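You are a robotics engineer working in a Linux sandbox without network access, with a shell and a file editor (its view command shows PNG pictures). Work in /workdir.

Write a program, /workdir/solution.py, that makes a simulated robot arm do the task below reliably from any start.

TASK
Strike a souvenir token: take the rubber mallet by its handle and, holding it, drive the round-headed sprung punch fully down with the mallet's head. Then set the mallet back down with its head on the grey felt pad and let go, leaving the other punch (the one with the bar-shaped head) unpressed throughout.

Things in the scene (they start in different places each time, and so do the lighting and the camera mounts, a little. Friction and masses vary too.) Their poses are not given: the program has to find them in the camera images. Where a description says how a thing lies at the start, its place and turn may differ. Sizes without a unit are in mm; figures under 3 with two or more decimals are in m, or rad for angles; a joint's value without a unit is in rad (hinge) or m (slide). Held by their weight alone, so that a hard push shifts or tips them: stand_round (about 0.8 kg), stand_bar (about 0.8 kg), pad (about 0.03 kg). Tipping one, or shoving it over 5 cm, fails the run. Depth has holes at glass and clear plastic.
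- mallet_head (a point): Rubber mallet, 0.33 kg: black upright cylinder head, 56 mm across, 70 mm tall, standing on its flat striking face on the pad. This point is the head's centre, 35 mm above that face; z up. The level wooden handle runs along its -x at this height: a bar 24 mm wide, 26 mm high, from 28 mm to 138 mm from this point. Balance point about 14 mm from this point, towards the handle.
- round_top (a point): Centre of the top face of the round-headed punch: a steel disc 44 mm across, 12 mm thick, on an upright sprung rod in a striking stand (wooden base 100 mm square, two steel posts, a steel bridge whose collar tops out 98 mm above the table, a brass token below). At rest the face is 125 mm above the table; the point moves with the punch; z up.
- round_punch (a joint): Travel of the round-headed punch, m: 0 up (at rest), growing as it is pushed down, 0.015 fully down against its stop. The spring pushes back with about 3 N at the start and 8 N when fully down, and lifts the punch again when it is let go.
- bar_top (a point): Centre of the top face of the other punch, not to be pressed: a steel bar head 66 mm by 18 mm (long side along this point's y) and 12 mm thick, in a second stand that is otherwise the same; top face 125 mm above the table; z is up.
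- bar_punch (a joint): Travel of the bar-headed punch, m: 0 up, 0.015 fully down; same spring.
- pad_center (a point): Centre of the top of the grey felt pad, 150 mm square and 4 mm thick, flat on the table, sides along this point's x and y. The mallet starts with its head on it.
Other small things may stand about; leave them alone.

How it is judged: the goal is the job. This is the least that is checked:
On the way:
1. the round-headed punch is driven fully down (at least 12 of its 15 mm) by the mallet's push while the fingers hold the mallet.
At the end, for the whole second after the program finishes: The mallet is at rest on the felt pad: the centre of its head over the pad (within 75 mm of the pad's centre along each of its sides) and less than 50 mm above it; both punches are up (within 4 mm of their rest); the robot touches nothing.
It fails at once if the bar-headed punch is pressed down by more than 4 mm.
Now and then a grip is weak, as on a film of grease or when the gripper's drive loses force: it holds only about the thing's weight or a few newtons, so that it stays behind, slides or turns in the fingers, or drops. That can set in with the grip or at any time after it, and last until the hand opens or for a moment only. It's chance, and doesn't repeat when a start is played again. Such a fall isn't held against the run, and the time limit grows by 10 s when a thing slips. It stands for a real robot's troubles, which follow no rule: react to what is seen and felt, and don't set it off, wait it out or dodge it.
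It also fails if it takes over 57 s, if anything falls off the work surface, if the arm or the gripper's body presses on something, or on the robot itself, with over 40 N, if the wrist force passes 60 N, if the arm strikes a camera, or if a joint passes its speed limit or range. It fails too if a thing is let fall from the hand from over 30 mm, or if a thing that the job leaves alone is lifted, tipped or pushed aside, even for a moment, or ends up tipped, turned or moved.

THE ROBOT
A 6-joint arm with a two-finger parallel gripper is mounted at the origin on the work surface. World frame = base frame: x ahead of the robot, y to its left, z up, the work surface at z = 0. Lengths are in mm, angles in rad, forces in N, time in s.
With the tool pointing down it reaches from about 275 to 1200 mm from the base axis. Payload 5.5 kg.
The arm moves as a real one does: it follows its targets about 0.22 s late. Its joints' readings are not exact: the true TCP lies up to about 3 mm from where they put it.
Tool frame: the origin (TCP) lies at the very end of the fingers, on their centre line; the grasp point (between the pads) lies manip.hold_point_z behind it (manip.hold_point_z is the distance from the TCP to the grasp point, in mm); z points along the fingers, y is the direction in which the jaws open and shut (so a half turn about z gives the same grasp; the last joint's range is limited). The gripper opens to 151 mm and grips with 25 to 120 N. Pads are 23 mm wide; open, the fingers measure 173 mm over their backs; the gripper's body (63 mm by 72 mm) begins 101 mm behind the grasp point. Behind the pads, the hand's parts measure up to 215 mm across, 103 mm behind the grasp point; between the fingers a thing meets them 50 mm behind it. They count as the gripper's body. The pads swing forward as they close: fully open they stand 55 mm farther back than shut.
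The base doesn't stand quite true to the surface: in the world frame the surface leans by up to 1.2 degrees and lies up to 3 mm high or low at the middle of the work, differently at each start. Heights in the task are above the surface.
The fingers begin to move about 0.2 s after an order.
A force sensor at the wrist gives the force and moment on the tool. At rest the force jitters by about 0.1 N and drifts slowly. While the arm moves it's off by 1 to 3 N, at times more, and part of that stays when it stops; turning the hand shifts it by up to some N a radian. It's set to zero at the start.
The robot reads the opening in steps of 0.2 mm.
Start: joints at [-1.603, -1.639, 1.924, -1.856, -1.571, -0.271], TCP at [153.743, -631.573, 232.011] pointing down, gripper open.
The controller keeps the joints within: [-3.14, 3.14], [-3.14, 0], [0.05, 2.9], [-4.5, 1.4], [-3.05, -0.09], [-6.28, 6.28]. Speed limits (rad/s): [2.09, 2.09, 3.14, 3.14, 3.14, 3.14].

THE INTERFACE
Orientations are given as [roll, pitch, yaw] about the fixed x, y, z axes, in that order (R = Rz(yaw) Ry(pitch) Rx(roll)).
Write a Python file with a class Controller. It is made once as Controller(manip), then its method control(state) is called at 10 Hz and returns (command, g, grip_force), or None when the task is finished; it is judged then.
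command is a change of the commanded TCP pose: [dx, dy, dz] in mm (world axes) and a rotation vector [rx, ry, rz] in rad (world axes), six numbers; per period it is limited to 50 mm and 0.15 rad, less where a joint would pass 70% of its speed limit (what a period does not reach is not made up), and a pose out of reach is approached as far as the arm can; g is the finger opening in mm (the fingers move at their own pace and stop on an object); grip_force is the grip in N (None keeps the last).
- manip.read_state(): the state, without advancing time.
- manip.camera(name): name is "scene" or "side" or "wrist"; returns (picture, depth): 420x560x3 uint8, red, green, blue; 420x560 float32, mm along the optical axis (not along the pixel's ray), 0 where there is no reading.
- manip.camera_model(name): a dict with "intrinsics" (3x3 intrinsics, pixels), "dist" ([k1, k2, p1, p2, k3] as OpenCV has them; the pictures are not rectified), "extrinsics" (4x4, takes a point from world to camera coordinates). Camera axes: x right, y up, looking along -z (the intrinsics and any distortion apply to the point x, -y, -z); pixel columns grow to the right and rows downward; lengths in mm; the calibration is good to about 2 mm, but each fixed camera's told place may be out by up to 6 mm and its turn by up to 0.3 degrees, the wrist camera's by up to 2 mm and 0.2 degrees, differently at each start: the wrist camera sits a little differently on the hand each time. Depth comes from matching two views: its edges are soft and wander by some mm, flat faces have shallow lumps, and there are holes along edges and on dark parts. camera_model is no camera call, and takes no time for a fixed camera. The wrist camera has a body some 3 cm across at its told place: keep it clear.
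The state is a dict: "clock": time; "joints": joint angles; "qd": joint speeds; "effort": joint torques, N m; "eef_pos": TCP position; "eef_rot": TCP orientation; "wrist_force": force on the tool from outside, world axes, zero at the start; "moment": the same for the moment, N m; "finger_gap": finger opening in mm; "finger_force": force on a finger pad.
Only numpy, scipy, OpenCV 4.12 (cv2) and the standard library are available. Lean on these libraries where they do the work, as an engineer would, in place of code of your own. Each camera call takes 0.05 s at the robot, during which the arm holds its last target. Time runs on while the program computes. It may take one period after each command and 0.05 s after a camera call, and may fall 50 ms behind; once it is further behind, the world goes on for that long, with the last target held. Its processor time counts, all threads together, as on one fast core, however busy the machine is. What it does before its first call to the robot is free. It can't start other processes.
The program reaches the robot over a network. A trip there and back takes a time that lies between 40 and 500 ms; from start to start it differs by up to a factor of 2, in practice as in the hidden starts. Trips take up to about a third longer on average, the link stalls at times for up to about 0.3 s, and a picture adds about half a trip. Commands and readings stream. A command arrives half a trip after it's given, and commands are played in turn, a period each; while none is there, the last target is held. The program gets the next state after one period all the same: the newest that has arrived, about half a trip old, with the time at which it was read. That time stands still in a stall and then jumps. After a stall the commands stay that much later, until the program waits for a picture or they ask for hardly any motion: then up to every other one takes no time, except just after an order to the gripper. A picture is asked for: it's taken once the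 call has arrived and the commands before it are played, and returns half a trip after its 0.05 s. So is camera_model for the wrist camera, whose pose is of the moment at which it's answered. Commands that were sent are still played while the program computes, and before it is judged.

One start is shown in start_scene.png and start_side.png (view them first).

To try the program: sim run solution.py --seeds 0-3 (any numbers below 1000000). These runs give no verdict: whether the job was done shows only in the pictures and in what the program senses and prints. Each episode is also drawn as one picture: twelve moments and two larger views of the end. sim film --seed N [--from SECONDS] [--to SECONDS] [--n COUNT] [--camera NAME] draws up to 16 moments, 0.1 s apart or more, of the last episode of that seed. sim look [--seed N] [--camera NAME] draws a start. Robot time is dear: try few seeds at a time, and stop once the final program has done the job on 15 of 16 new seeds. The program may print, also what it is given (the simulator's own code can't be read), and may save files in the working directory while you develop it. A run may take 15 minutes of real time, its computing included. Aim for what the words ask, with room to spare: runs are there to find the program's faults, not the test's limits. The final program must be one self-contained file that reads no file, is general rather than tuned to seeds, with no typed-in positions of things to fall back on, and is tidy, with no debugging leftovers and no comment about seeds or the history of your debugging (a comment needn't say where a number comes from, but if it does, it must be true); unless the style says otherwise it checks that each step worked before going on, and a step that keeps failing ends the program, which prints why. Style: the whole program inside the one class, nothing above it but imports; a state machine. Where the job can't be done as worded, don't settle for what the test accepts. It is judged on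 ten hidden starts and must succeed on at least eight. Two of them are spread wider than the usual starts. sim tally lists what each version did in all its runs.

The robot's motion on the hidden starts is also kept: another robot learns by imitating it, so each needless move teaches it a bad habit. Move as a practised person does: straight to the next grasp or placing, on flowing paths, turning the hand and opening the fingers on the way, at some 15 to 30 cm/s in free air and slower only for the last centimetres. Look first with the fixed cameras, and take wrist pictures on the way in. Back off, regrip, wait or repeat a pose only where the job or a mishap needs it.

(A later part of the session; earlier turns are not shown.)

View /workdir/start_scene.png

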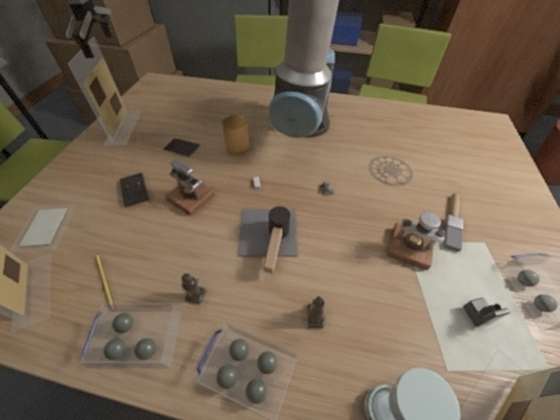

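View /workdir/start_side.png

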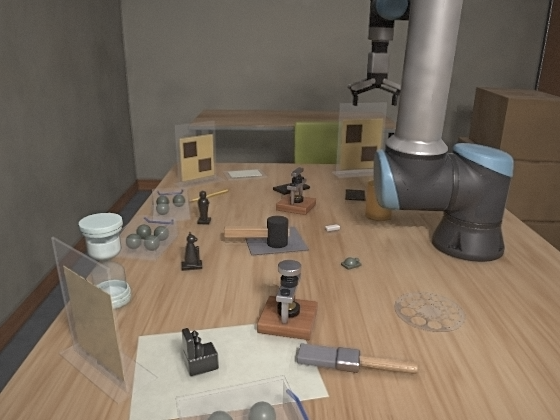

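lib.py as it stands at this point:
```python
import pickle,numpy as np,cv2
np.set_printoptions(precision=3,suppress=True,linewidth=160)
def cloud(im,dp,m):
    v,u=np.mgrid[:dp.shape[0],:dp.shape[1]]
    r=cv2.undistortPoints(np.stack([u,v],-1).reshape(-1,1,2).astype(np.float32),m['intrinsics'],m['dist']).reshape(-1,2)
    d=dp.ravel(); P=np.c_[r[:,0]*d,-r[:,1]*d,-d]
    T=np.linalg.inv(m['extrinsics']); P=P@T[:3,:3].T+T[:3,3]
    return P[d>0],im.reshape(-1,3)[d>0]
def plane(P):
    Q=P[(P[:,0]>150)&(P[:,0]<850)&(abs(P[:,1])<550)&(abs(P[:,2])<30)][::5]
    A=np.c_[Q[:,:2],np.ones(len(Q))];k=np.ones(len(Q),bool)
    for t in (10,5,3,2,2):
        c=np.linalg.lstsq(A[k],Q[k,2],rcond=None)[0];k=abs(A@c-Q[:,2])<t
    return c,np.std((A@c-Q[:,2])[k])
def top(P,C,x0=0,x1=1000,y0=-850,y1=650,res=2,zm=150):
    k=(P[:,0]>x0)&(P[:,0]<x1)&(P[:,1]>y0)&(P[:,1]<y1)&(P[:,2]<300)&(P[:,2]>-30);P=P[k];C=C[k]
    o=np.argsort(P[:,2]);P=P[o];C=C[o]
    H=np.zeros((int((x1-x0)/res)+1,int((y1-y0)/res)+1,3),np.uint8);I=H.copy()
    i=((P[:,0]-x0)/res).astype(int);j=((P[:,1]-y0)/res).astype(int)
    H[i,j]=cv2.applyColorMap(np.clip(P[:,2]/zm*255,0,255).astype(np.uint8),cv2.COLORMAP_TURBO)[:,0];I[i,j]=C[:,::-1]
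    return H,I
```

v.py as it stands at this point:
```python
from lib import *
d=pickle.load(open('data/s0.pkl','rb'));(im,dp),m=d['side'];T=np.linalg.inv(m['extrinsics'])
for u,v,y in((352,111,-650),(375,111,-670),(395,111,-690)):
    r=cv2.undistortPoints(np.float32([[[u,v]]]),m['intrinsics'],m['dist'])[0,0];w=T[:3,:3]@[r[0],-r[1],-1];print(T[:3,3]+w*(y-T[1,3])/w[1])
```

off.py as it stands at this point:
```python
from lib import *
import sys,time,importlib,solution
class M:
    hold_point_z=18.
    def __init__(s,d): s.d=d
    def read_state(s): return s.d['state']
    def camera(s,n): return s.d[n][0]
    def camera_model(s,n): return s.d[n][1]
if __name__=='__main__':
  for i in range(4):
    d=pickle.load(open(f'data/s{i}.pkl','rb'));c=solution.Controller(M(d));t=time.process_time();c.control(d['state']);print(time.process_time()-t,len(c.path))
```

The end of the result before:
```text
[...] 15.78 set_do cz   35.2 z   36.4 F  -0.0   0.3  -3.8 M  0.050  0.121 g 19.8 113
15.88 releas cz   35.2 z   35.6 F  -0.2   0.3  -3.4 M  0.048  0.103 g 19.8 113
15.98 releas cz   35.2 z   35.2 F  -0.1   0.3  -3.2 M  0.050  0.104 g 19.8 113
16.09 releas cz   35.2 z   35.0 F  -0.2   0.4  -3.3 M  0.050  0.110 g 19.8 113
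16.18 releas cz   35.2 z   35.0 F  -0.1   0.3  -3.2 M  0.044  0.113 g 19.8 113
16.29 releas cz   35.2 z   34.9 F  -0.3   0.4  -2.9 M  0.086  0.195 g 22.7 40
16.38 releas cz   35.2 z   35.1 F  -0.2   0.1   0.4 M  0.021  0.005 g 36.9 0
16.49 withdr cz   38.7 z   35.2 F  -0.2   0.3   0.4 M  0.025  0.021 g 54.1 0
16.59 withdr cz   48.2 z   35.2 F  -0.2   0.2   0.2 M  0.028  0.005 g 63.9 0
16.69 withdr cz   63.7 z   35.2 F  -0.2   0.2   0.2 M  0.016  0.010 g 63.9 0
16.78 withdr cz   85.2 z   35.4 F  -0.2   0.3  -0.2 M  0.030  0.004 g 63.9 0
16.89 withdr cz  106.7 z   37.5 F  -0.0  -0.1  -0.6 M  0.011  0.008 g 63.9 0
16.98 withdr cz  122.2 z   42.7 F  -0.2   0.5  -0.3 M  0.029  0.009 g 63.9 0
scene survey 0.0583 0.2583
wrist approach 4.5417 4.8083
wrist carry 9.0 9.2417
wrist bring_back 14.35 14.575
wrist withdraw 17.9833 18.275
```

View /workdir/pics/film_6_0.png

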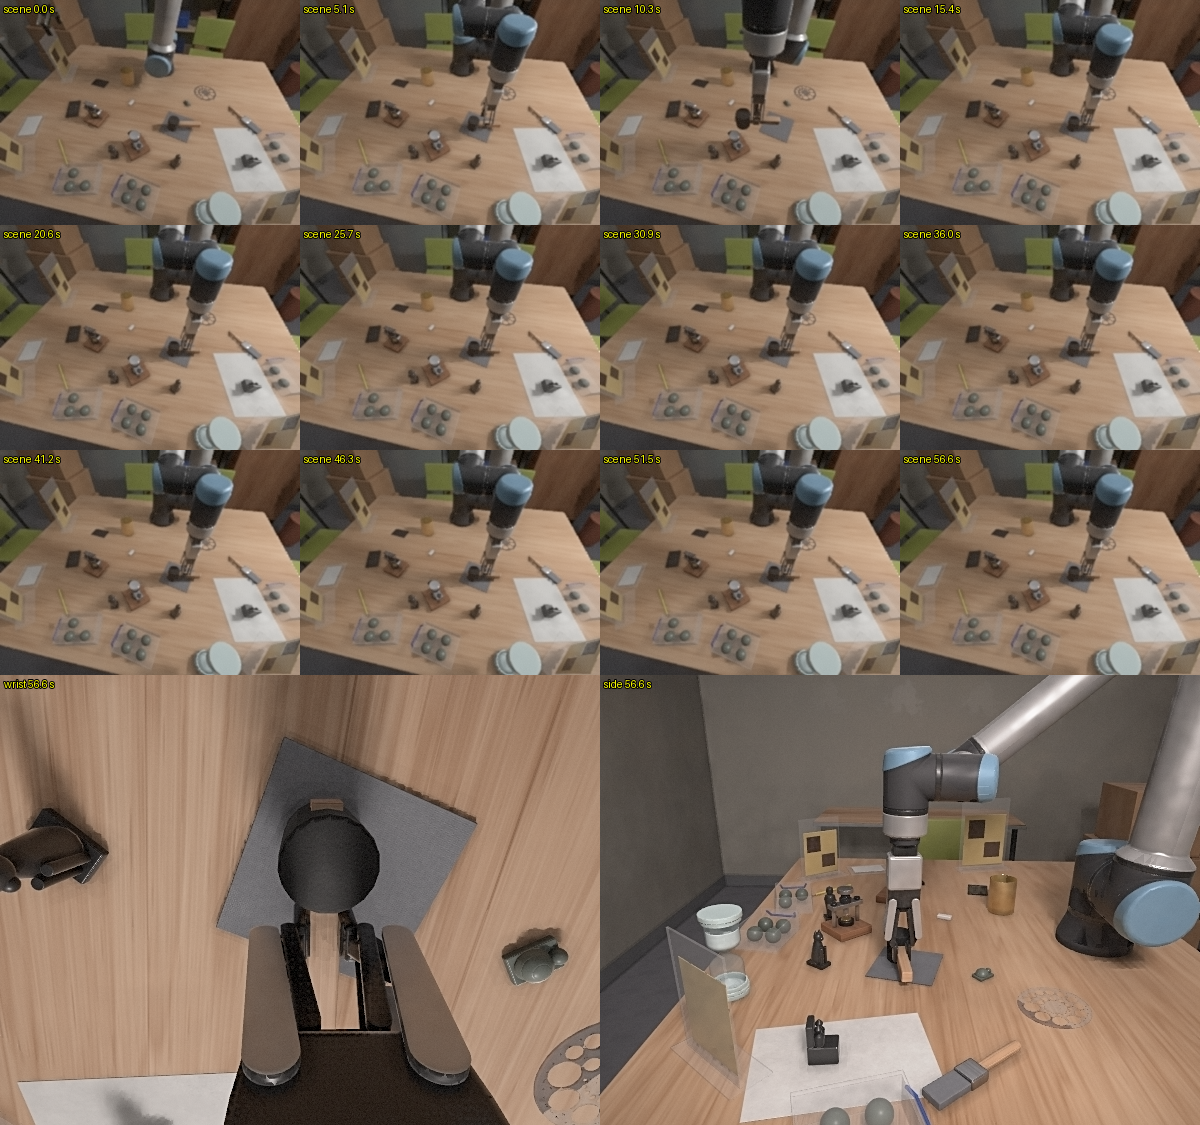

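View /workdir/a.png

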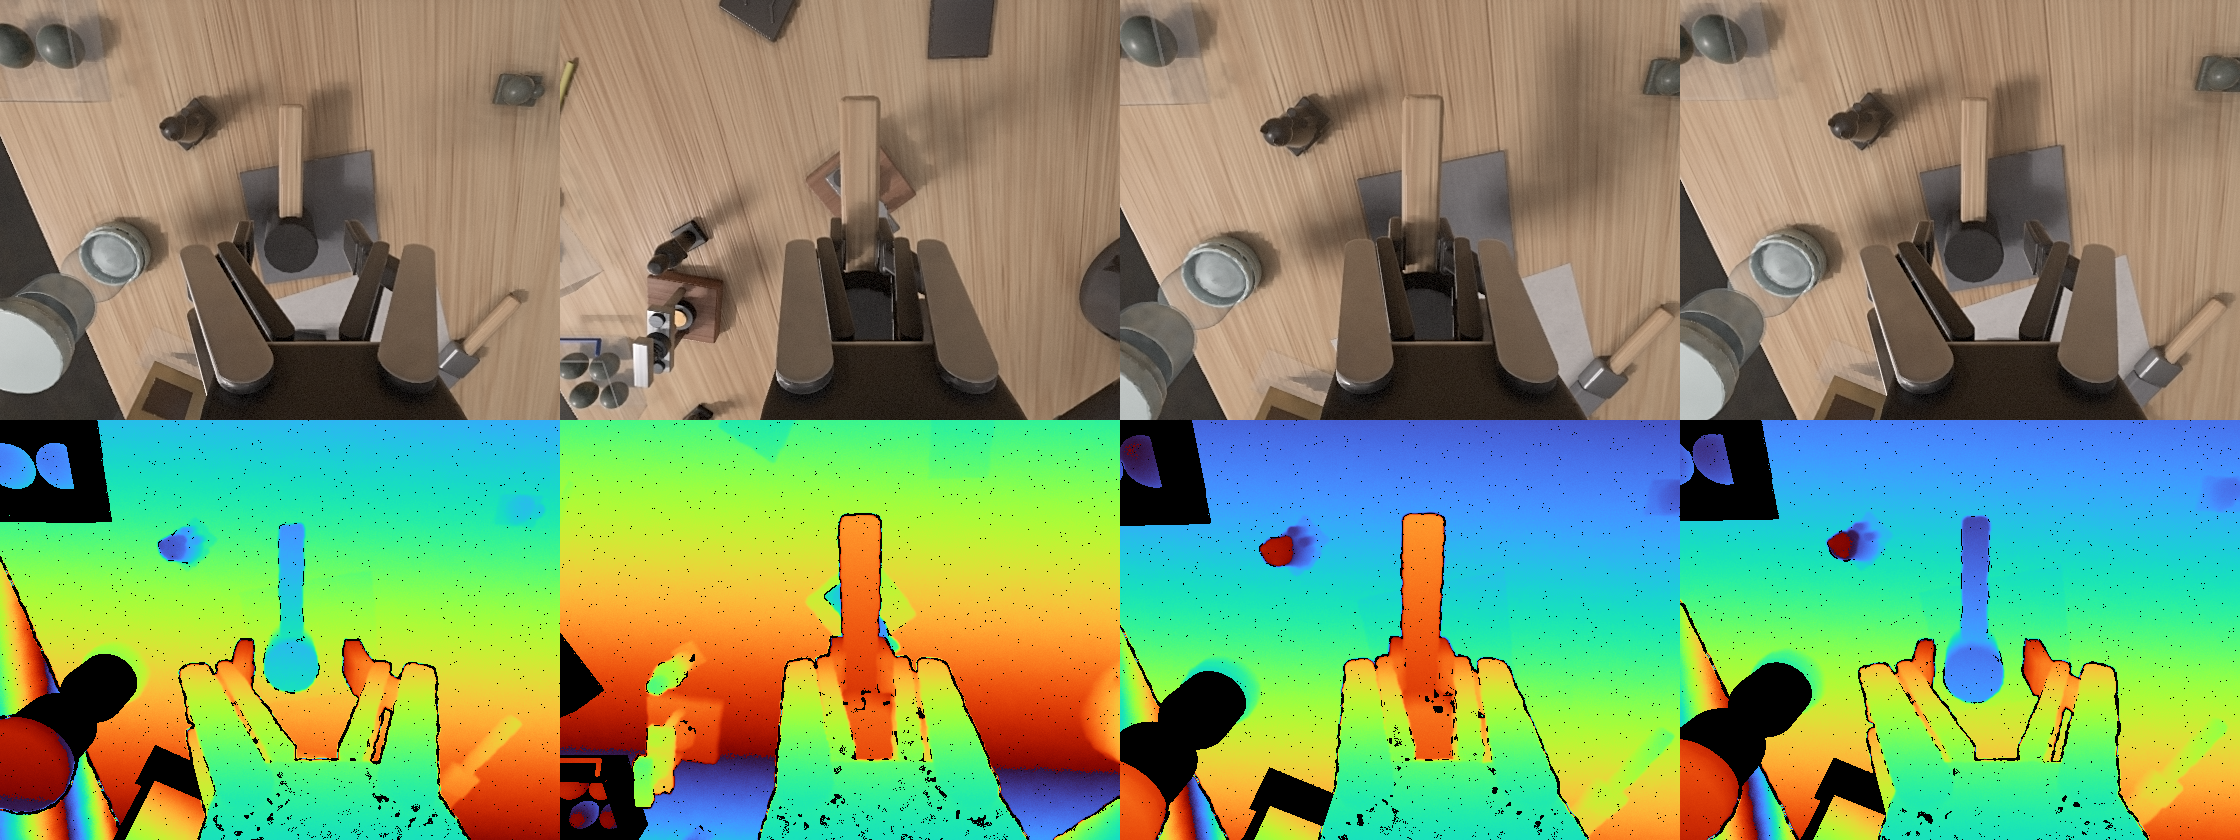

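```bash
cd /workdir; cat > v.py <<'E'
from lib import *
import glob,solution
from scipy.spatial.transform import Rotation as R
from scipy.interpolate import CubicSpline
class M:
    hold_point_z=18.
    def read_state(s): return s.st
    def camera(s,n): return s.pic
for f in glob.glob('data/r*.pkl'):
    L=pickle.load(open(f,'rb'));m=M();m.st=L['t'][0][0];c=solution.Controller(m);c.models=L['models'];c.start_tool=c.tool_pose(c.target);c.hand_to_tool=R.from_matrix(L['h2t'])
    S=[x[0] for x in L['t']];t,i=np.unique([s['clock'] for s in S],return_index=True);S=[S[j] for j in i];sp=CubicSpline(t,[s['eef_pos'] for s in S])
    for n,pic,s0,s1,ph in L['pics'][1:]:
        m.pic=pic;m.st=s1;P,C=c.look(n);h=c.measured_hand();W=c.attitude(h).apply(P)+h[:3];pl=c.fit_table(W)
        print(ph,round(s1['clock']-s0['clock'],3),'v',sp(s1['clock'],1),'table',h[:2]@pl[:2]+pl[2],pl)
        if ph in('carry','bring_back'):
            g=np.r_[47.,0,0,0,0,0];Q=P[((abs(P[:,1])<7)|(abs(P[:,0])>22))];Q=Q[c.mallet_distance(Q,g)<12];print('   ',len(Q),c.fit_mallet(Q,g,[0,1,2,4]))
            r=P[(c.mallet_distance(P,g)>8)&(P[:,2]>-40)]
            for z in range(-20,130,20):
                q=r[(r[:,2]>z)&(r[:,2]<z+20)]
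                if len(q) and ph=='carry':print('      robot z',z,len(q),np.percentile(q[:,0],[1,99]),np.percentile(abs(q[:,1]),[1,99]))
    k=[j for j,s in enumerate(S) if s['finger_force']>60 and s['eef_pos'][2]>50 and s['wrist_force'][2]<-0.7 and 1<j<len(S)-1]
    p=np.array([s['eef_pos'] for s in S]);v=np.diff(p,axis=0)/np.diff(t)[:,None];a=np.zeros_like(p);a[1:-1]=np.diff(v,axis=0)/((t[2:]-t[:-2])/2)[:,None]
    H=R.from_euler('z',L['t'][-1][2][3]).inv();a=H.apply(a)/1000;Mo=H.apply([s['moment'] for s in S]);k=np.array(k)
    A=np.c_[a[k,0],a[k-1,0],np.ones(len(k))];co=np.linalg.lstsq(A,Mo[k,1],rcond=None)[0];print(co,(Mo[k,1]-A@co).round(2))
E
python v.py
```

```text
approach 0.208 v [   5.074   23.016 -127.543] table 8.293539504836644 [-0.001  0.017  5.777]
carry 0.2 v [ 67.836 -78.353  -4.769] table 19.56520807123381 [ 0.001  0.017 18.619]
    1004 (array([51.79 ,  3.116, 10.333,  0.   , -0.009,  0.   ]), np.float64(1.0))
      robot z -20 243 [-208.831 -170.791] [213.845 286.814]
      robot z 0 1 [12.752 12.752] [18.338 18.338]
      robot z 20 303 [-75.046  13.238] [ 0.108 16.311]
      robot z 40 835 [-2.519 76.235] [ 0.237 25.583]
      robot z 60 145 [-11.75   22.011] [14.173 39.73 ]
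      robot z 80 238 [-16.631  22.017] [11.759 37.667]
      robot z 100 347 [13.007 22.148] [10.302 35.96 ]
      robot z 120 557 [12.863 22.411] [ 0.625 33.362]
bring_back 0.225 v [  -9.887    6.507 -121.312] table 5.6386836958809905 [0.    0.017 2.467]
    963 (array([51.435,  2.853, 10.392,  0.   , -0.01 ,  0.   ]), np.float64(1.0))
[ 0.656 -0.126  0.167] [-0.01 -0.   -0.01 -0.01 -0.02 -0.01  0.02  0.01  0.    0.03  0.06  0.08 -0.01 -0.    0.01 -0.02  0.01 -0.    0.01 -0.01  0.13 -0.25  0.03  0.01 -0.02 -0.03
 -0.01 -0.03 -0.03 -0.01 -0.03 -0.02  0.08  0.02  0.02 -0.    0.   -0.01  0.02]
approach 0.267 v [   2.053   10.606 -118.1  ] table -2.8430601522224546 [-0.019  0.003  8.156]
carry 0.242 v [-48.137 -85.851  -1.839] table 21.22718750366699 [-0.014  0.005 27.906]
    49 (array([40.929, -1.988,  8.762,  0.   ,  0.029,  0.   ]), np.float64(0.8163265306122449))
      robot z 20 688 [-92.54   10.399] [ 0.154 16.547]
      robot z 40 318 [-14.863  51.251] [ 0.192 26.813]
      robot z 60 152 [-22.639  15.973] [13.633 41.503]
      robot z 80 232 [-22.718   6.249] [11.016 40.543]
      robot z 100 354 [-22.806 -13.683] [ 7.761 37.975]
      robot z 120 564 [-23.01  -13.563] [ 1.132 35.655]
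bring_back 0.225 v [   1.553   10.678 -130.815] table 1.1986818544715447 [-0.018  0.003 11.725]
    49 (array([39.341, -1.089,  6.452,  0.   ,  0.057,  0.   ]), np.float64(0.8367346938775511))
withdraw 0.292 v [-10.793  -6.586  14.7  ] table 15.347398569832968 [-0.019  0.004 26.491]
[0.425 0.008 0.097] [ 0.02 -0.01 -0.01  0.   -0.01 -0.01  0.01 -0.01 -0.01  0.01  0.02  0.01  0.01 -0.01  0.   -0.01  0.   -0.    0.01  0.01  0.   -0.02 -0.05 -0.01 -0.01  0.
 -0.01  0.   -0.    0.01  0.01 -0.01  0.03  0.   -0.   -0.01 -0.01 -0.01  0.01  0.   -0.   -0.01  0.02  0.01 -0.    0.    0.    0.01  0.    0.    0.   -0.
  0.02 -0.07  0.05  0.02 -0.    0.01  0.01]
```

```bash
cd /workdir; cat > solution.py <<'E'
from collections import Counter, deque

import cv2
import numpy as np
from scipy import ndimage
from scipy.optimize import least_squares
from scipy.spatial.transform import Rotation


class Controller:
    """Drives the round punch down with the mallet and puts the mallet back on its pad.

    A state machine; self.phase is the method of the present state. The usual course is
        survey, approach, descend, grip, carry, press, bring_back, set_down, release, withdraw
    and after a slip it passes through unload, regrasp or search.

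    A hand pose is [x, y, z, yaw, pitch] of the grasp point; at pitch 0 the fingers point down.
    The hand's frame has x along the handle towards the head, y across the jaws and z up.
    A mallet pose is [x, y, z, yaw, pitch, roll] of the head's centre; pitch > 0 is head down.
    Units are mm, rad, N and s.
    """

    HEAD_RADIUS = 28.0
    HEAD_HALF_HEIGHT = 35.0
    HANDLE_END = 138.0
    HANDLE_HALF_SECTION = (12.0, 13.0)
    BALANCE_POINT = 14.0
    MALLET_WEIGHT = 3.2
    PUNCH_HEIGHT = 125.0
    PUNCH_TRAVEL = 15.0
    PUNCH_FULL_FORCE = 8.0

    REACH = 47.0            # from the head's centre to the fingers
    OVERSHOOT = 5.0         # of the head past the punch's centre, to bring the balance point over the disc
    LOOK_HEIGHT = 100.0     # of the fingers above the handle for a wrist picture
    MAX_TILT = 0.6
    OPEN_GAP = 54.0
    LOOSE_GAP = 36.0        # frees the handle but keeps it from toppling
    EMPTY_GAP = 10.0
    FIRM_GRIP = 80.0
    LIGHT_GRIP = 35.0

    PERIOD = 0.1
    SPEED = 280.0
    ACCELERATION = 700.0
    TURN_RATE = 1.1
    PRESS_SPEED = 24.0
    CREEP_SPEED = 4.5
    MAX_TRIES = 3

    def __init__(self, manip):
        self.manip = manip
        self.state = manip.read_state()
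        self.recent = deque(maxlen=6)
        self.phase = self.survey
        self.tries = Counter()
        self.outcome = None                 # set once there is no more pressing to do

        self.hand_to_tool = Rotation.from_euler("x", np.pi)
        self.target = self.measured_hand()
        self.path = deque()
        self.idle = 0.0                     # time spent in this state with no motion queued
        self.gap = self.state["finger_gap"]
        self.grip_force = self.FIRM_GRIP

        self.models = {name: manip.camera_model(name) for name in ("scene", "side", "wrist")}
        self.wrist_origin = self.target[:3].copy(), self.tool_pose(self.target)[1]
        self.table = None                   # z = a x + b y + c
        self.round = self.bar = None        # centres of the punches
        self.surveyed = None                # the head's place as the scene camera first saw it
        self.mallet = None                  # mallet pose in the world
        self.home = None                    # mallet pose on the pad
        self.held = None                    # mallet pose in the hand
        self.reach = self.REACH
        self.empty_moment = 0.0
        self.held_gap = None                # finger gap of a hold that is being watched
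        self.touch = None                   # hand pose at which the head meets the punch
        self.free_forces = deque(maxlen=5)
        self.touched = False

    def control(self, state):
        if state["clock"] >= self.state["clock"]:
            self.state = state
        if not self.recent or state["clock"] > self.recent[-1]["clock"]:
            self.recent.append(state)
        self.phase()
        if self.phase is None:
            return None
        position, rotation = self.tool_pose(self.target)
        if self.path:
            self.target, self.idle = self.path.popleft(), 0.0
        else:
            self.idle += self.PERIOD
        next_position, next_rotation = self.tool_pose(self.target)
        command = np.r_[next_position - position, (next_rotation * rotation.inv()).as_rotvec()]
        return command, self.gap, self.grip_force

    def enter(self, phase):
        self.phase, self.idle = phase, 0.0

    def finish(self, message):
        print(message)
        self.phase = None

    def may_retry(self, trouble):
        """Count a failed step, and end the program if it keeps failing."""
        self.tries[trouble] += 1
        if self.tries[trouble] > self.MAX_TRIES:
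            self.finish(f"Giving up: {trouble}.")
            return False
        print(f"Trying again: {trouble}.")
        return True

    # ------------------------------------------------------------------ states

    def survey(self):
        """Find the table, the punches and the mallet with the fixed cameras."""
        points, colours, scene_table = self.fixed_view("scene")
        self.round, self.bar = self.find_punches(points)
        mallet = self.find_mallet(points, colours)
        if mallet is None or self.round is None or self.bar is None:
            self.may_retry("the mallet and the two punches are not all in view")
            return
        self.table = (scene_table + self.fixed_view("side")[2]) / 2
        self.surveyed = mallet[:2]
        self.start_approach(mallet)

    def approach(self):
        """Travel to the handle, and correct the aim with a wrist picture on the way down."""
        if len(self.path) * self.PERIOD < 1.0:
            self.gap = self.OPEN_GAP
        if self.path:
            return
        points, colours, _ = self.wrist_view()
        if not self.sight_mallet(points):
            self.start_search("the mallet is not where it was seen")
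        elif self.outcome and self.mallet_on_pad(points, colours):
            self.finish(self.outcome)
        else:
            self.reach = self.clearest_reach(points)
            grasp = self.grasp_pose()
            self.move([self.raised(grasp, 50), grasp], speed=170, start_speed=70)
            self.enter(self.descend)

    def descend(self):
        """Close the fingers as the hand arrives."""
        if self.arrived(14):
            self.empty_moment = self.pitch_moment(self.state)
            self.gap, self.grip_force = 0.0, self.FIRM_GRIP
            self.enter(self.grip)

    def grip(self):
        """Feel and see that the handle is held."""
        gap = self.state["finger_gap"]
        if gap < self.EMPTY_GAP:
            self.start_search("the fingers missed the handle")
        elif gap < 32 and self.state["finger_force"] > self.FIRM_GRIP / 2:
            self.held = self.in_hand(self.mallet, self.target)
            if self.sight_hold() is None:
                self.start_search("the mallet is not seen in the hand")
                return
            if self.home is None:
                self.home = self.mallet.copy()
                camera_error = self.home[:2] - self.surveyed
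                self.round, self.bar = self.round + camera_error, self.bar + camera_error
            self.start_transfer()
        elif self.idle > 1.5 and self.may_retry("the fingers do not grip firmly"):
            self.start_release()

    def carry(self):
        """Take the mallet to the punch; go down only if it still sits in the hand as planned."""
        if not self.transfer_done():
            return
        self.touch = self.touch_pose()
        self.move([self.at_height(self.touch, self.target[2]), self.raised(self.touch, 6)],
                  speed=150, start_speed=90, end_speed=self.PRESS_SPEED)
        self.free_forces.extend([self.state["wrist_force"][2]] * 5)
        self.touched = False
        self.enter(self.press)

    def press(self):
        """Push through the spring, then creep until the stop is felt."""
        if self.mallet_dropped():
            return
        height = self.measured_hand()[2]
        push = self.contact_force(height - self.touch[2] > 5)
        if not self.touched and push > 2.5 and height - self.touch[2] < 5:
            self.touched = True
            self.touch[2] += np.clip(height + 1 - self.touch[2], -2, 4)
        depth = self.touch[2] - height
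        ordered_depth = self.touch[2] - self.target[2]
        blocked = push > self.PUNCH_FULL_FORCE + 4
        if blocked and depth > self.PUNCH_TRAVEL - 3:
            self.outcome = "Done: the round punch was driven to its stop and the mallet is back on its pad."
            self.start_transfer()
        elif blocked or ordered_depth > self.PUNCH_TRAVEL + 8:
            self.start_unload()
        elif not self.path:
            step = np.clip(self.PUNCH_TRAVEL - 2 - ordered_depth,
                           self.CREEP_SPEED * self.PERIOD, self.PRESS_SPEED * self.PERIOD)
            self.path.append(self.raised(self.target, -step))

    def unload(self):
        """After a failed press: take a fresh grip right here if the mallet stands safely on the punch."""
        if not self.arrived(1.5):
            return
        if self.sight_hold() is None:
            self.start_search("the mallet is not seen in the hand")
            return
        off_centre = np.linalg.norm(self.handle_point(self.mallet, self.BALANCE_POINT)[:2] - self.round)
        air = self.mallet[2] - self.HEAD_HALF_HEIGHT - self.punch_top()
        if off_centre < 15 and air < 8 and abs(self.mallet[4]) < 0.2 and not self.on_side():
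            self.start_release()
        else:
            self.start_transfer()

    def bring_back(self):
        """Take the mallet to the pad; go down only if it still sits in the hand as planned."""
        if not self.transfer_done():
            return
        rest = self.rest_pose()
        self.move([self.raised(rest, 4)], speed=140, start_speed=70, end_speed=10)
        self.move([self.raised(rest, -0.7)], speed=10)
        self.free_forces.extend([self.state["wrist_force"][2]] * 5)
        self.enter(self.set_down)

    def set_down(self):
        """Land the head with an eased grip, stopping when the pad takes its weight."""
        if self.mallet_dropped():
            return
        height = self.measured_hand()[2]
        air = height - self.rest_pose()[2]
        if air < 25:
            self.grip_force = self.LIGHT_GRIP
        if self.contact_force(air > 6) > (self.MALLET_WEIGHT if air < 6 else 10):
            self.path = deque([self.at_height(self.target, height)])
            self.start_release()
        elif self.arrived(2.5):
            self.start_release()

    def release(self):
        """Once the fingers are off the handle, leave or take a fresh grip."""
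        if self.state["finger_gap"] < self.LOOSE_GAP - 3:
            if self.idle > 2.5:
                self.finish("Giving up: the fingers do not open.")
        elif self.outcome and not self.handle_up():
            self.move([self.raised(self.target, self.LOOK_HEIGHT)])
            self.enter(self.withdraw)
        else:
            self.enter(self.regrasp)

    def withdraw(self):
        """Rise clear, and see that the mallet stayed on the pad."""
        if self.path:
            return
        points, colours, _ = self.wrist_view()
        self.mallet = np.r_[self.home[:5], self.mallet[5]]
        if self.sight_mallet(points) and self.mallet_on_pad(points, colours):
            self.finish(self.outcome)
        else:
            self.start_search("the mallet is not resting on the pad")

    def regrasp(self):
        """See how the mallet has settled between the open fingers, and line up with it again."""
        if self.idle < 0.25:
            return
        if self.sight_hold(loose=True) is None:
            self.start_search("the mallet fell over when it was let go")
            return
        self.reach = self.REACH + (10 if self.handle_up() else 0)
        self.move([self.grasp_pose()], speed=100)
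        self.enter(self.descend)

    def search(self):
        """With the hand out of the way, look for the mallet on the table or left on the punch."""
        if not self.arrived(5):
            return
        for name in ("scene", "wrist", "side"):
            points, colours, _ = self.wrist_view() if name == "wrist" else self.fixed_view(name)
            for floor in (0.0, self.PUNCH_HEIGHT - self.PUNCH_TRAVEL):
                mallet = self.find_mallet(points, colours, floor)
                if mallet is not None:
                    self.start_approach(mallet)
                    return
        self.may_retry("no camera sees the mallet")

    # ------------------------------------------------------------------ transitions

    def start_approach(self, mallet):
        """Head for a mallet whose height is given above the table, the way round that turns the hand less."""
        self.mallet = self.raised(mallet, self.table_z(mallet))
        self.reach = self.REACH
        swing = np.arctan2(mallet[1], mallet[0]) - np.arctan2(self.target[1], self.target[0])
        if np.cos(mallet[3] - self.target[3] - swing / 2) < 0:
            self.hand_to_tool = Rotation.from_euler("z", np.pi) * self.hand_to_tool
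            self.target = np.r_[self.target[:3], self.target[3] + np.pi, -self.target[4]]
        look = self.raised(self.grasp_pose(), self.LOOK_HEIGHT)
        self.move([self.at_height(look, max(self.target[2], look[2])), look], end_speed=70)
        self.enter(self.approach)

    def start_transfer(self):
        """Set off with the mallet: to the punch if it is still to be pressed and the hold is good, else to the pad."""
        self.path.clear()
        self.held_gap = self.state["finger_gap"]
        lever = np.linalg.norm(self.held[:3])
        # High enough to clear the punches however the mallet may swing in the fingers.
        height = self.punch_top() + lever + np.hypot(self.HEAD_RADIUS, self.HEAD_HALF_HEIGHT)
        if not self.outcome and abs(self.held[4]) < 0.4 and lever < 85:
            look = self.at_height(self.touch_pose(), height)
            way = look[:2] - self.target[:2]
            look[:2] -= way * 35 / max(np.linalg.norm(way), 100)
            self.move([self.at_height(self.target, height), look], end_speed=90)
            self.enter(self.carry)
        else:
            look = self.raised(self.rest_pose(), 70)
            if np.linalg.norm(look[:2] - self.target[:2]) < 60:
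                height = max(look[2], self.target[2])
            self.move([self.at_height(self.target, height), self.at_height(look, height), look], end_speed=70)
            self.enter(self.bring_back)

    def start_unload(self):
        """Ease off the punch until the handle is level with a head that stands on it."""
        self.path.clear()
        self.tries["press"] += 1
        print("The punch did not reach its stop.")
        if self.tries["press"] >= self.MAX_TRIES:
            self.outcome = "Giving up: the round punch does not go down to its stop. The mallet is back on its pad."
            self.start_transfer()
        elif self.sight_hold() is None:
            self.start_search("the mallet is not seen in the hand")
        else:
            slide = np.clip(self.held[2] + self.held[0] * np.tan(self.held[4]), -20, 20)
            level = self.punch_top() + self.HEAD_HALF_HEIGHT - slide
            self.move([self.at_height(self.target, max(level, self.target[2]))], speed=60)
            self.enter(self.unload)

    def start_release(self):
        self.gap = self.LOOSE_GAP if self.handle_up() else self.OPEN_GAP
        self.enter(self.release)

    def start_search(self, trouble):
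        if self.may_retry(trouble):
            self.path.clear()
            self.gap = self.OPEN_GAP
            height = max(self.target[2], self.punch_top() + self.HEAD_HALF_HEIGHT + self.LOOK_HEIGHT)
            self.move([np.r_[self.target[:2], height, self.target[3], 0.0]])
            self.enter(self.search)

    # ------------------------------------------------------------------ checks

    def arrived(self, tolerance):
        """Whether the queued motion is over and the arm has caught up, or has had ample time to."""
        hand = self.measured_hand()
        error = np.linalg.norm(hand[:3] - self.target[:3]) + 100 * abs(hand[4] - self.target[4])
        return not self.path and (error < tolerance or self.idle > 1.2)

    def mallet_dropped(self):
        """Start a search if the fingers have closed on nothing."""
        dropped = self.state["finger_gap"] < self.EMPTY_GAP
        if dropped:
            self.start_search("the mallet slipped out of the fingers")
        return dropped

    def transfer_done(self):
        """Watch the hold during a transfer, planning anew after a slip; true on arriving without one."""
        if self.mallet_dropped() or (self.path and not self.slip_felt()):
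            return False
        self.held_gap = None
        slip = self.sight_hold()
        if slip is None:
            self.start_search("the mallet slipped out of the fingers")
        elif slip < 8:
            return not self.path
        elif self.may_retry(f"the mallet moved in the fingers during {self.phase.__name__}"):
            self.start_transfer()
        return False

    def slip_felt(self):
        """Whether the fingers have given, or the head's weight has stopped levering on the wrist."""
        if self.held_gap is None:
            return False
        if abs(self.state["finger_gap"] - self.held_gap) > 2 or self.state["finger_force"] < self.FIRM_GRIP / 2:
            return True
        times = [state["clock"] for state in self.recent]
        places = np.array([state["eef_pos"] for state in self.recent])
        if self.phase != self.carry or places[0, 2] < self.home[2] + 10:
            return False
        speeds = np.diff(places @ self.attitude(self.target).apply([1, 0, 0])) / np.diff(times)
        inertial = 0.00047 * (speeds[-1] - speeds[0]) * 2 / (times[-1] + times[-2] - times[1] - times[0])
        felt = np.mean([self.pitch_moment(state) for state in self.recent][1:-1]) - inertial - self.empty_moment
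        return felt < self.MALLET_WEIGHT * self.handle_point(self.held, self.BALANCE_POINT)[0] / 1000 - 0.06

    def pitch_moment(self, state):
        return state["moment"] @ self.attitude(self.target).apply([0, 1, 0])

    def contact_force(self, in_free_air):
        """Upward force on the tool beyond what the sensor last read in free air."""
        force = self.state["wrist_force"][2]
        if in_free_air:
            self.free_forces.append(force)
        return force - np.median(self.free_forces)

    def mallet_on_pad(self, points, colours):
        """Whether the head rests about where it began, with grey felt around it."""
        distance = np.linalg.norm(points[:, :2] - self.mallet[:2], axis=1)
        flat = np.abs(points[:, 2]) < 9
        warmth = (colours[:, 0] + 5) / (colours[:, 2] + 5)
        ring = warmth[flat & (distance > self.HEAD_RADIUS) & (distance < self.HEAD_RADIUS + 20)]
        return (np.linalg.norm(self.mallet[:2] - self.home[:2]) < 30 and self.mallet[2] < self.home[2] + 8
                and np.sum(ring < 0.9 * np.percentile(warmth[flat], 70)) > 0.6 * len(ring))

    def on_side(self):
        """Whether the mallet is held with its striking faces towards the jaws."""
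        return abs(np.sin(self.held[5])) > 0.7

    def handle_up(self):
        return self.held[4] + self.target[4] > 1.0

    # ------------------------------------------------------------------ poses and motion

    @staticmethod
    def attitude(pose):
        return Rotation.from_euler("ZYX"[:len(pose) - 3], pose[3:])

    @staticmethod
    def at_height(pose, z):
        return np.r_[pose[:2], z, pose[3:]]

    def raised(self, pose, dz):
        return self.at_height(pose, pose[2] + dz)

    def table_z(self, place):
        return place[:2] @ self.table[:2] + self.table[2]

    def punch_top(self):
        return self.table_z(self.round) + self.PUNCH_HEIGHT

    def handle_point(self, mallet, distance):
        return mallet[:3] + self.attitude(mallet).apply([-distance, 0, 0])

    def tool_pose(self, hand):
        rotation = self.attitude(hand) * self.hand_to_tool
        return hand[:3] + rotation.apply([0, 0, self.manip.hold_point_z]), rotation

    def measured_hand(self):
        rotation = Rotation.from_euler("xyz", self.state["eef_rot"])
        point = self.state["eef_pos"] - rotation.apply([0, 0, self.manip.hold_point_z])
        return np.r_[point, (rotation * self.hand_to_tool.inv()).as_euler("ZYX")[:2]]

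    def in_hand(self, mallet, hand):
        """A mallet pose in the hand's frame, once the jaws have squared the handle up."""
        centre = self.attitude(hand).apply(mallet[:3] - hand[:3], inverse=True)
        return np.r_[centre, 0.0, mallet[4] - hand[4], np.round(mallet[5] / (np.pi / 2)) * np.pi / 2]

    def grasp_pose(self):
        """The hand pose with the pads across the handle and the fingertips clear of the table."""
        point = self.handle_point(self.mallet, self.reach)
        point[2] = max(point[2] - 2, self.table_z(point) + self.manip.hold_point_z + 9)
        return np.r_[point, self.mallet[3], np.clip(self.mallet[4], -self.MAX_TILT, self.MAX_TILT)]

    def standing_pose(self, place, support_z, yaw, pitch):
        """The hand pose that stands the held head on a support, as near to a pitch as the hand may tilt."""
        tilt = np.clip(pitch - self.held[4], -self.MAX_TILT, self.MAX_TILT)
        pitch = tilt + self.held[4]
        below = self.HEAD_HALF_HEIGHT * abs(np.cos(pitch)) + self.HEAD_RADIUS * abs(np.sin(pitch))
        hand = np.r_[place, support_z + (self.HEAD_RADIUS if self.on_side() else below), yaw, tilt]
        hand[:3] -= self.attitude(hand).apply(self.held[:3])
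        return hand

    def touch_pose(self):
        """The head on the round punch, turned no more than keeps the handle away from the bar punch."""
        for turn in sorted(np.arange(-15, 16) * 0.1, key=abs):
            yaw = self.target[3] + turn
            ahead = np.array([np.cos(yaw), np.sin(yaw)])
            nearest = self.round + ahead * np.clip((self.bar - self.round) @ ahead, -self.HANDLE_END, 0)
            if np.linalg.norm(nearest - self.bar) > 70:
                break
        return self.standing_pose(self.round + self.OVERSHOOT * ahead, self.punch_top(), yaw, -self.table[:2] @ ahead)

    def rest_pose(self):
        """The head where it began. A mallet that hangs too steeply to be levelled is stood handle up."""
        pitch = np.pi / 2 if self.held[4] > self.MAX_TILT + 0.5 else self.home[4]
        return self.standing_pose(self.home[:2], self.home[2] - self.HEAD_HALF_HEIGHT, self.home[3], pitch)

    def move(self, waypoints, speed=SPEED, start_speed=0.0, end_speed=0.0):
        """Queue a move through hand poses, with rounded corners and a ramped speed."""
        knots = np.array([self.path[-1] if self.path else self.target, *waypoints])
        knots[:, 3] = np.unwrap(knots[:, 3])
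        legs = np.diff(knots, axis=0)
        rounded = np.full(len(legs), 0.5)
        rounded[[0, -1]] = 0.75
        rounded = np.minimum(rounded, 130 / np.maximum(np.linalg.norm(legs[:, :3], axis=1), 1))
        u = np.linspace(0, 1, 20)[:, None]
        corners = [knots[i] - (1 - u) ** 2 * rounded[i - 1] * legs[i - 1] + u ** 2 * rounded[i] * legs[i]
                   for i in range(1, len(legs))]
        curve = np.vstack([knots[0], *corners, knots[-1]])
        weights = [1, 1, 1] + [speed / self.TURN_RATE] * 2
        arc = np.r_[0, np.cumsum(np.linalg.norm(np.diff(curve, axis=0) * weights, axis=1) + 1e-6)]
        edges = np.linspace(0, arc[-1], 400)
        middle = (edges[1:] + edges[:-1]) / 2
        pace = np.sqrt(np.minimum(start_speed ** 2 + 2 * self.ACCELERATION * middle,
                                  end_speed ** 2 + 2 * self.ACCELERATION * (arc[-1] - middle)))
        times = np.r_[0, np.cumsum(np.diff(edges) / np.minimum(pace, speed))]
        ticks = np.linspace(0, times[-1], int(np.ceil(times[-1] / self.PERIOD)) + 1)[1:]
        along = np.interp(ticks, times, edges)
        self.path.extend(np.column_stack([np.interp(along, arc, column) for column in curve.T]))

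    # ------------------------------------------------------------------ perception

    def cloud(self, name, stride):
        """Points and their colours from a camera, leaving out the smear at depth edges."""
        picture, depth = self.manip.camera(name)
        self.state = self.manip.read_state()
        model = self.models[name]
        spread = cv2.morphologyEx(cv2.medianBlur(depth, 3), cv2.MORPH_GRADIENT, np.ones((3, 3), np.uint8))
        valid = (depth > 0) & (depth < 1800) & (spread < 10 * depth / model["intrinsics"][0, 0])
        rows, columns = np.array(np.nonzero(valid[::stride, ::stride])) * stride
        pixels = np.column_stack([columns, rows]).astype(np.float32)[:, None]
        rays = cv2.undistortPoints(pixels, model["intrinsics"], model["dist"])[:, 0]
        points = np.c_[rays[:, 0], -rays[:, 1], -np.ones(len(rays))] * depth[rows, columns, None]
        points = (points - model["extrinsics"][:3, 3]) @ model["extrinsics"][:3, :3]
        return points, picture[rows, columns].astype(float)

    @staticmethod
    def level(points):
        """Fit the table's plane, and change the points' z to their height above it."""
        low = points[(np.abs(points[:, 2]) < 70) & (np.hypot(points[:, 0], points[:, 1]) < 1000)]
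        low = low[::len(low) // 3000 + 1]
        design = np.c_[low[:, :2], np.ones(len(low))]
        plane = np.array([0, 0, np.median(low[:, 2])])
        for tolerance in (20, 10, 5, 3, 2, 2, 2):
            keep = np.abs(design @ plane - low[:, 2]) < tolerance
            plane = np.linalg.lstsq(design[keep], low[keep, 2], rcond=None)[0]
        points[:, 2] -= points[:, :2] @ plane[:2] + plane[2]
        return plane

    def fixed_view(self, name):
        """Points with heights above the table, their colours, and the table's plane."""
        points, colours = self.cloud(name, 1 if name == "scene" else 2)
        return points, colours, self.level(points)

    def wrist_view(self):
        """Points with heights above the table, their colours, and the same points in the hand's frame.

        The picture is taken between two readings of the arm. If these agree in height,
        it also corrects the height of the table.
        """
        before = self.measured_hand()
        points, colours = self.cloud("wrist", 3)
        after = self.measured_hand()
        position, rotation = self.wrist_origin
        local = (self.hand_to_tool * rotation.inv()).apply(points - position)
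        attitude = Rotation.concatenate([self.attitude(before), self.attitude(after)]).mean()
        points = attitude.apply(local) + (before[:3] + after[:3]) / 2
        plane = self.level(points)
        if abs(after[2] - before[2]) < 3:
            self.table[2] += after[:2] @ plane[:2] + plane[2] - self.table_z(after)
        return points, colours, local

    @staticmethod
    def clusters(points, cell=6.0, least=20):
        """Groups of points within the arm's reach that touch when seen from above."""
        radius = np.hypot(points[:, 0], points[:, 1])
        points = points[(radius > 230) & (radius < 1100)]
        cells = tuple(((points[:, :2] + 1100) / cell).astype(int).T)
        grid = np.zeros((int(2200 / cell) + 1,) * 2, bool)
        grid[cells] = True
        labels = ndimage.label(grid, np.ones((3, 3)))[0][cells]
        return [points[labels == label] for label in np.flatnonzero(np.bincount(labels) >= least)]

    def find_punches(self, points):
        """Centres of the round and the bar head (None if not seen), told apart by how their points spread."""
        shapes = np.array([[10.0, 11.5], [5.0, 18.5]])
        centres, errors = [None, None], [6.0, 6.0]
        for group in self.clusters(points[(points[:, 2] > 110) & (points[:, 2] < 170)]):
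            if np.abs(np.percentile(group[:, 2], [50, 95]) - self.PUNCH_HEIGHT).max() > 9:
                continue
            misfit = np.linalg.norm(shapes - np.sqrt(np.linalg.eigvalsh(np.cov(group[:, :2].T))), axis=1)
            kind = np.argmin(misfit)
            if misfit[kind] < errors[kind]:
                face = group[group[:, 2] > np.median(group[:, 2]) - 3, :2].astype(np.float32)
                centres[kind], errors[kind] = np.array(cv2.minEnclosingCircle(face)[0]), misfit[kind]
        return centres

    def mallet_parts(self, points, pose):
        """Signed distances of points from the head and from the handle, and the points in the mallet's frame."""
        local = (points - pose[:3]) @ self.attitude(pose).as_matrix()
        half = self.HANDLE_END / 2
        head = np.c_[np.hypot(local[:, 0], local[:, 1]) - self.HEAD_RADIUS,
                     np.abs(local[:, 2]) - self.HEAD_HALF_HEIGHT]
        handle = np.abs(local + [half, 0, 0]) - [half, *self.HANDLE_HALF_SECTION]
        head, handle = (np.linalg.norm(np.maximum(q, 0), axis=1) + np.minimum(q.max(axis=1), 0)
                        for q in (head, handle))
        return head, handle, local

    def mallet_distance(self, points, pose):
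        return np.minimum(*self.mallet_parts(points, pose)[:2])

    def fit_mallet(self, points, guess, free):
        """Fit the free entries of a mallet pose to points; also gives the share of them that it explains."""
        if len(points) < 40:
            return guess, 0.0
        points = points[::len(points) // 500 + 1]
        scale = np.array([1, 1, 1, 0.02, 0.02, 0.02])[free]

        def pose_at(step):
            pose = guess.copy()
            pose[free] += step * scale
            return pose

        def residuals(step):
            return np.r_[self.mallet_distance(points, pose_at(step)), 0.15 * step]

        fit = least_squares(residuals, np.zeros(len(free)), loss="cauchy", f_scale=2.0,
                            x_scale=5.0, ftol=1e-3, max_nfev=20)
        return pose_at(fit.x), np.mean(np.abs(fit.fun[:len(points)]) < 3.5)

    def find_mallet(self, points, colours, floor=0.0):
        """The mallet, standing or lying on a floor, as a black head with a wooden bar beside it; or None."""
        brightness = np.median(colours[np.abs(points[:, 2]) < 3, 0])
        keep = (points[:, 2] > floor + 12) & (points[:, 2] < floor + 110)
        points, colours = points[keep], colours[keep]
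        dark = colours.max(axis=1) < 0.45 * brightness
        wood = points[(colours[:, 0] > 0.5 * brightness) & (colours[:, 0] > 1.15 * colours[:, 2])]
        angles = np.radians(np.arange(0, 360, 4))
        best, best_score = None, 0.5
        for group in self.clusters(points[dark & (points[:, 2] > floor + 40)]):
            top = np.percentile(group[:, 2], 90)
            centre = np.median(group[group[:, 2] > top - 10, :2], axis=0)
            offsets = wood[np.abs(wood[:, 2] - (top - 25)) < 20, :2] - centre
            offsets = offsets[np.abs(np.linalg.norm(offsets, axis=1) - 85) < 50]
            if len(offsets) < 20:
                continue
            along = offsets @ [np.cos(angles), np.sin(angles)]
            across = offsets @ [-np.sin(angles), np.cos(angles)]
            yaw = angles[np.argmax(((along < 0) * np.maximum(1 - (across / 16) ** 2, 0)).sum(axis=0))]
            for roll, below_top in ((0.0, self.HEAD_HALF_HEIGHT), (np.pi / 2, self.HEAD_RADIUS)):
                guess = np.r_[centre, top - below_top, yaw, 0.0, roll]
                near = points[self.mallet_distance(points, guess) < 15]
                pose, explained = self.fit_mallet(near, guess, [0, 1, 2, 3, 4])
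                head, handle, local = self.mallet_parts(near, pose)
                handle_seen = len(np.unique(local[(np.abs(handle) < 3.5) & (head > 2), 0] // 10)) / 11
                head_seen = len(np.unique(local[np.abs(head) < 3.5] // 10, axis=0)) / 60
                score = explained * min(handle_seen, 1) * min(head_seen, 1)
                if score > best_score:
                    best, best_score = pose, score
        return best

    def sight_mallet(self, points):
        """Refine self.mallet from a wrist view from above; false if it is not there."""
        guess = self.raised(self.mallet, -self.table_z(self.mallet))
        near = points[(points[:, 2] > 12) & (self.mallet_distance(points, guess) < 18)]
        pose, explained = self.fit_mallet(near, guess, [0, 1, 2, 3, 4, 5])
        self.mallet = self.raised(pose, self.table_z(pose))
        return explained > 0.55

    def sight_hold(self, loose=False):
        """Update self.held and self.mallet from a wrist picture; gives how far it moved, or None if it is gone."""
        points, _, local = self.wrist_view()
        x, y, z = local.T
        fingers = (np.abs(x) < 27) & ((np.abs(y) > 7) | (z > 90))
        keep = ~fingers & (np.abs(y) < 38) & (np.hypot(x, z) < 170) & (points[:, 2] > 12)
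        for stand in (self.round, self.bar):
            keep &= (np.linalg.norm(points[:, :2] - stand, axis=1) > 75) | (points[:, 2] > self.PUNCH_HEIGHT + 5)
        seen = local[keep]
        free = [0, 1, 2, 3, 4] if loose and not self.handle_up() else [0, 1, 2, 4]
        pose, explained = self.fit_mallet(seen[self.mallet_distance(seen, self.held) < 45], self.held, free)
        if explained < 0.85:
            guesses = [np.r_[reach * np.cos(pitch), 0, -reach * np.sin(pitch), 0, pitch, self.held[5]]
                       for reach in (self.REACH, 100) for pitch in np.arange(-0.5, 2.1, 0.5)]
            pose, explained = max((self.fit_mallet(seen, guess, free) for guess in [pose, *guesses]),
                                  key=lambda fit: fit[1])
        if explained < 0.4 or self.mallet_distance(np.zeros((1, 3)), pose)[0] > 20:
            return None
        moved = np.linalg.norm(pose[:3] - self.held[:3]) + self.HEAD_RADIUS * abs(pose[4] - self.held[4])
        hand = self.measured_hand()
        self.held = pose
        self.mallet = np.r_[hand[:3] + self.attitude(hand).apply(pose[:3]), hand[3:] + pose[3:5], pose[5]]
        return moved

    def clearest_reach(self, points):
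        """The place along the handle, nearest the head, where the fingers have room."""
        mallet = self.raised(self.mallet, -self.table_z(self.mallet))
        others = points[(points[:, 2] > 10) & (points[:, 2] < mallet[2] + 70)]
        others = others[self.mallet_distance(others, mallet) > 8]
        x, y, _ = Rotation.from_euler("z", -mallet[3]).apply(others - mallet[:3]).T
        beside = -x[np.abs(y) < self.OPEN_GAP / 2 + 18]
        return min(self.REACH + np.arange(0, 31, 10), key=lambda reach: np.sum(np.abs(beside - reach) < 16) // 15)
E
cat >> wrap.txt <<'E'
    def sight_hold(s,**k):
        r=Base.sight_hold(s,**k); print(f"  hold {s.phase.__name__}@{s.state['clock']:.1f} left{len(s.path)}",None if r is None else round(r,1),s.held); return r
    def start_transfer(s):
        if s.phase==s.press: print('  stop depth',round(s.touch[2]-s.measured_hand()[2],1),'visual',round(s.touch_pose()[2]-s.measured_hand()[2],1))
        Base.start_transfer(s)
E
OMP_NUM_THREADS=1 python off.py; rm data/r*; cat solution.py wrap.txt > t.py; sim run t.py --seeds 0-3
```

```text
0.252368244 36
0.24063767600000008 40
0.29053630399999986 34
0.35891558599999995 41
seed 0: ran (16.21 s, 0.2 s of it while the program computed)
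  peaks (forces smoothed over 0.04 s; joint_speed as a share of its limit): {'wrist_N': 16.01, 'joint_speed': 0.35}
  printed:
      hold grip@6.3 left0 2.0 [47.07 -1.04  0.62  0.    0.01  0.  ]
      hold carry@8.0 left0 1.0 [46.73 -1.09  0.03  0.    0.02  0.  ]
      stop depth 15.3 visual 15.0
      hold bring_back@12.3 left0 0.4 [46.82 -0.72 -0.01  0.    0.02  0.  ]
    Done: the round punch was driven to its stop and the mallet is back on its pad.
    data/r89267_3231.pkl approach@0.6 descend@4.5 grip@5.5 carry@6.3 press@8.0 bring_back@10.4 set_down@12.3 release@13.5 withdraw@13.9
seed 1: ran (19.62 s, 0.28 s of it while the program computed)
  peaks (forces smoothed over 0.04 s; joint_speed as a share of its limit): {'wrist_N': 18.3, 'joint_speed': 0.31}
  printed:
      hold grip@7.0 left0 3.8 [49.46 -1.23  4.34  0.   -0.01  0.  ]
      hold carry@9.9 left0 0.8 [49.66 -1.49  3.89  0.    0.    0.  ]
      stop depth 15.0 visual 16.3
      hold bring_back@15.4 left0 1.1 [49.39 -2.57  3.83  0.    0.    0.  ]
    Done: the round punch was driven to its stop and the mallet is back on its pad.
    data/r43914_3230.pkl approach@0.8 descend@5.1 grip@6.1 carry@7.0 press@9.9 bring_back@12.4 set_down@15.4 release@16.7 withdraw@17.2
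seed 2: ran (17.65 s, 0.32 s of it while the program computed)
  peaks (forces smoothed over 0.04 s; joint_speed as a share of its limit): {'wrist_N': 21.59, 'joint_speed': 0.27}
  printed:
      hold grip@6.5 left0 2.9 [45.8   0.64  4.27  0.    0.01  0.  ]
      hold carry@8.7 left0 0.7 [45.76  0.13  4.    0.    0.02  0.  ]
      stop depth 15.9 visual 16.5
      hold bring_back@13.7 left0 0.4 [46.01 -0.1   3.9   0.    0.02  0.  ]
    Done: the round punch was driven to its stop and the mallet is back on its pad.
    data/r15687_3228.pkl approach@0.9 descend@4.6 grip@5.7 carry@6.5 press@8.7 bring_back@11.4 set_down@13.7 release@14.9 withdraw@15.3
seed 3: ran (18.37 s, 0.37 s of it while the program computed)
  peaks (forces smoothed over 0.04 s; joint_speed as a share of its limit): {'wrist_N': 16.87, 'joint_speed': 0.29}
  printed:
      hold grip@7.1 left0 5.0 [50.26 -0.87 -0.54  0.   -0.03  0.  ]
      hold carry@9.4 left0 0.8 [50.61 -1.1  -0.98  0.   -0.02  0.  ]
      stop depth 14.2 visual 15.8
      hold bring_back@13.9 left0 0.7 [51.32 -1.21 -0.88  0.   -0.02  0.  ]
    Done: the round punch was driven to its stop and the mallet is back on its pad.
    data/r97658_3227.pkl approach@0.8 descend@5.3 grip@6.3 carry@7.1 press@9.4 bring_back@11.7 set_down@13.9 release@15.2 withdraw@15.8
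seed 0 drawn, picture: /workdir/pics/film_10_0.png
seed 1 drawn, picture: /workdir/pics/film_10_1.png
seed 2 drawn, picture: /workdir/pics/film_10_2.png
seed 3 drawn, picture: /workdir/pics/film_10_3.png
4 run
```

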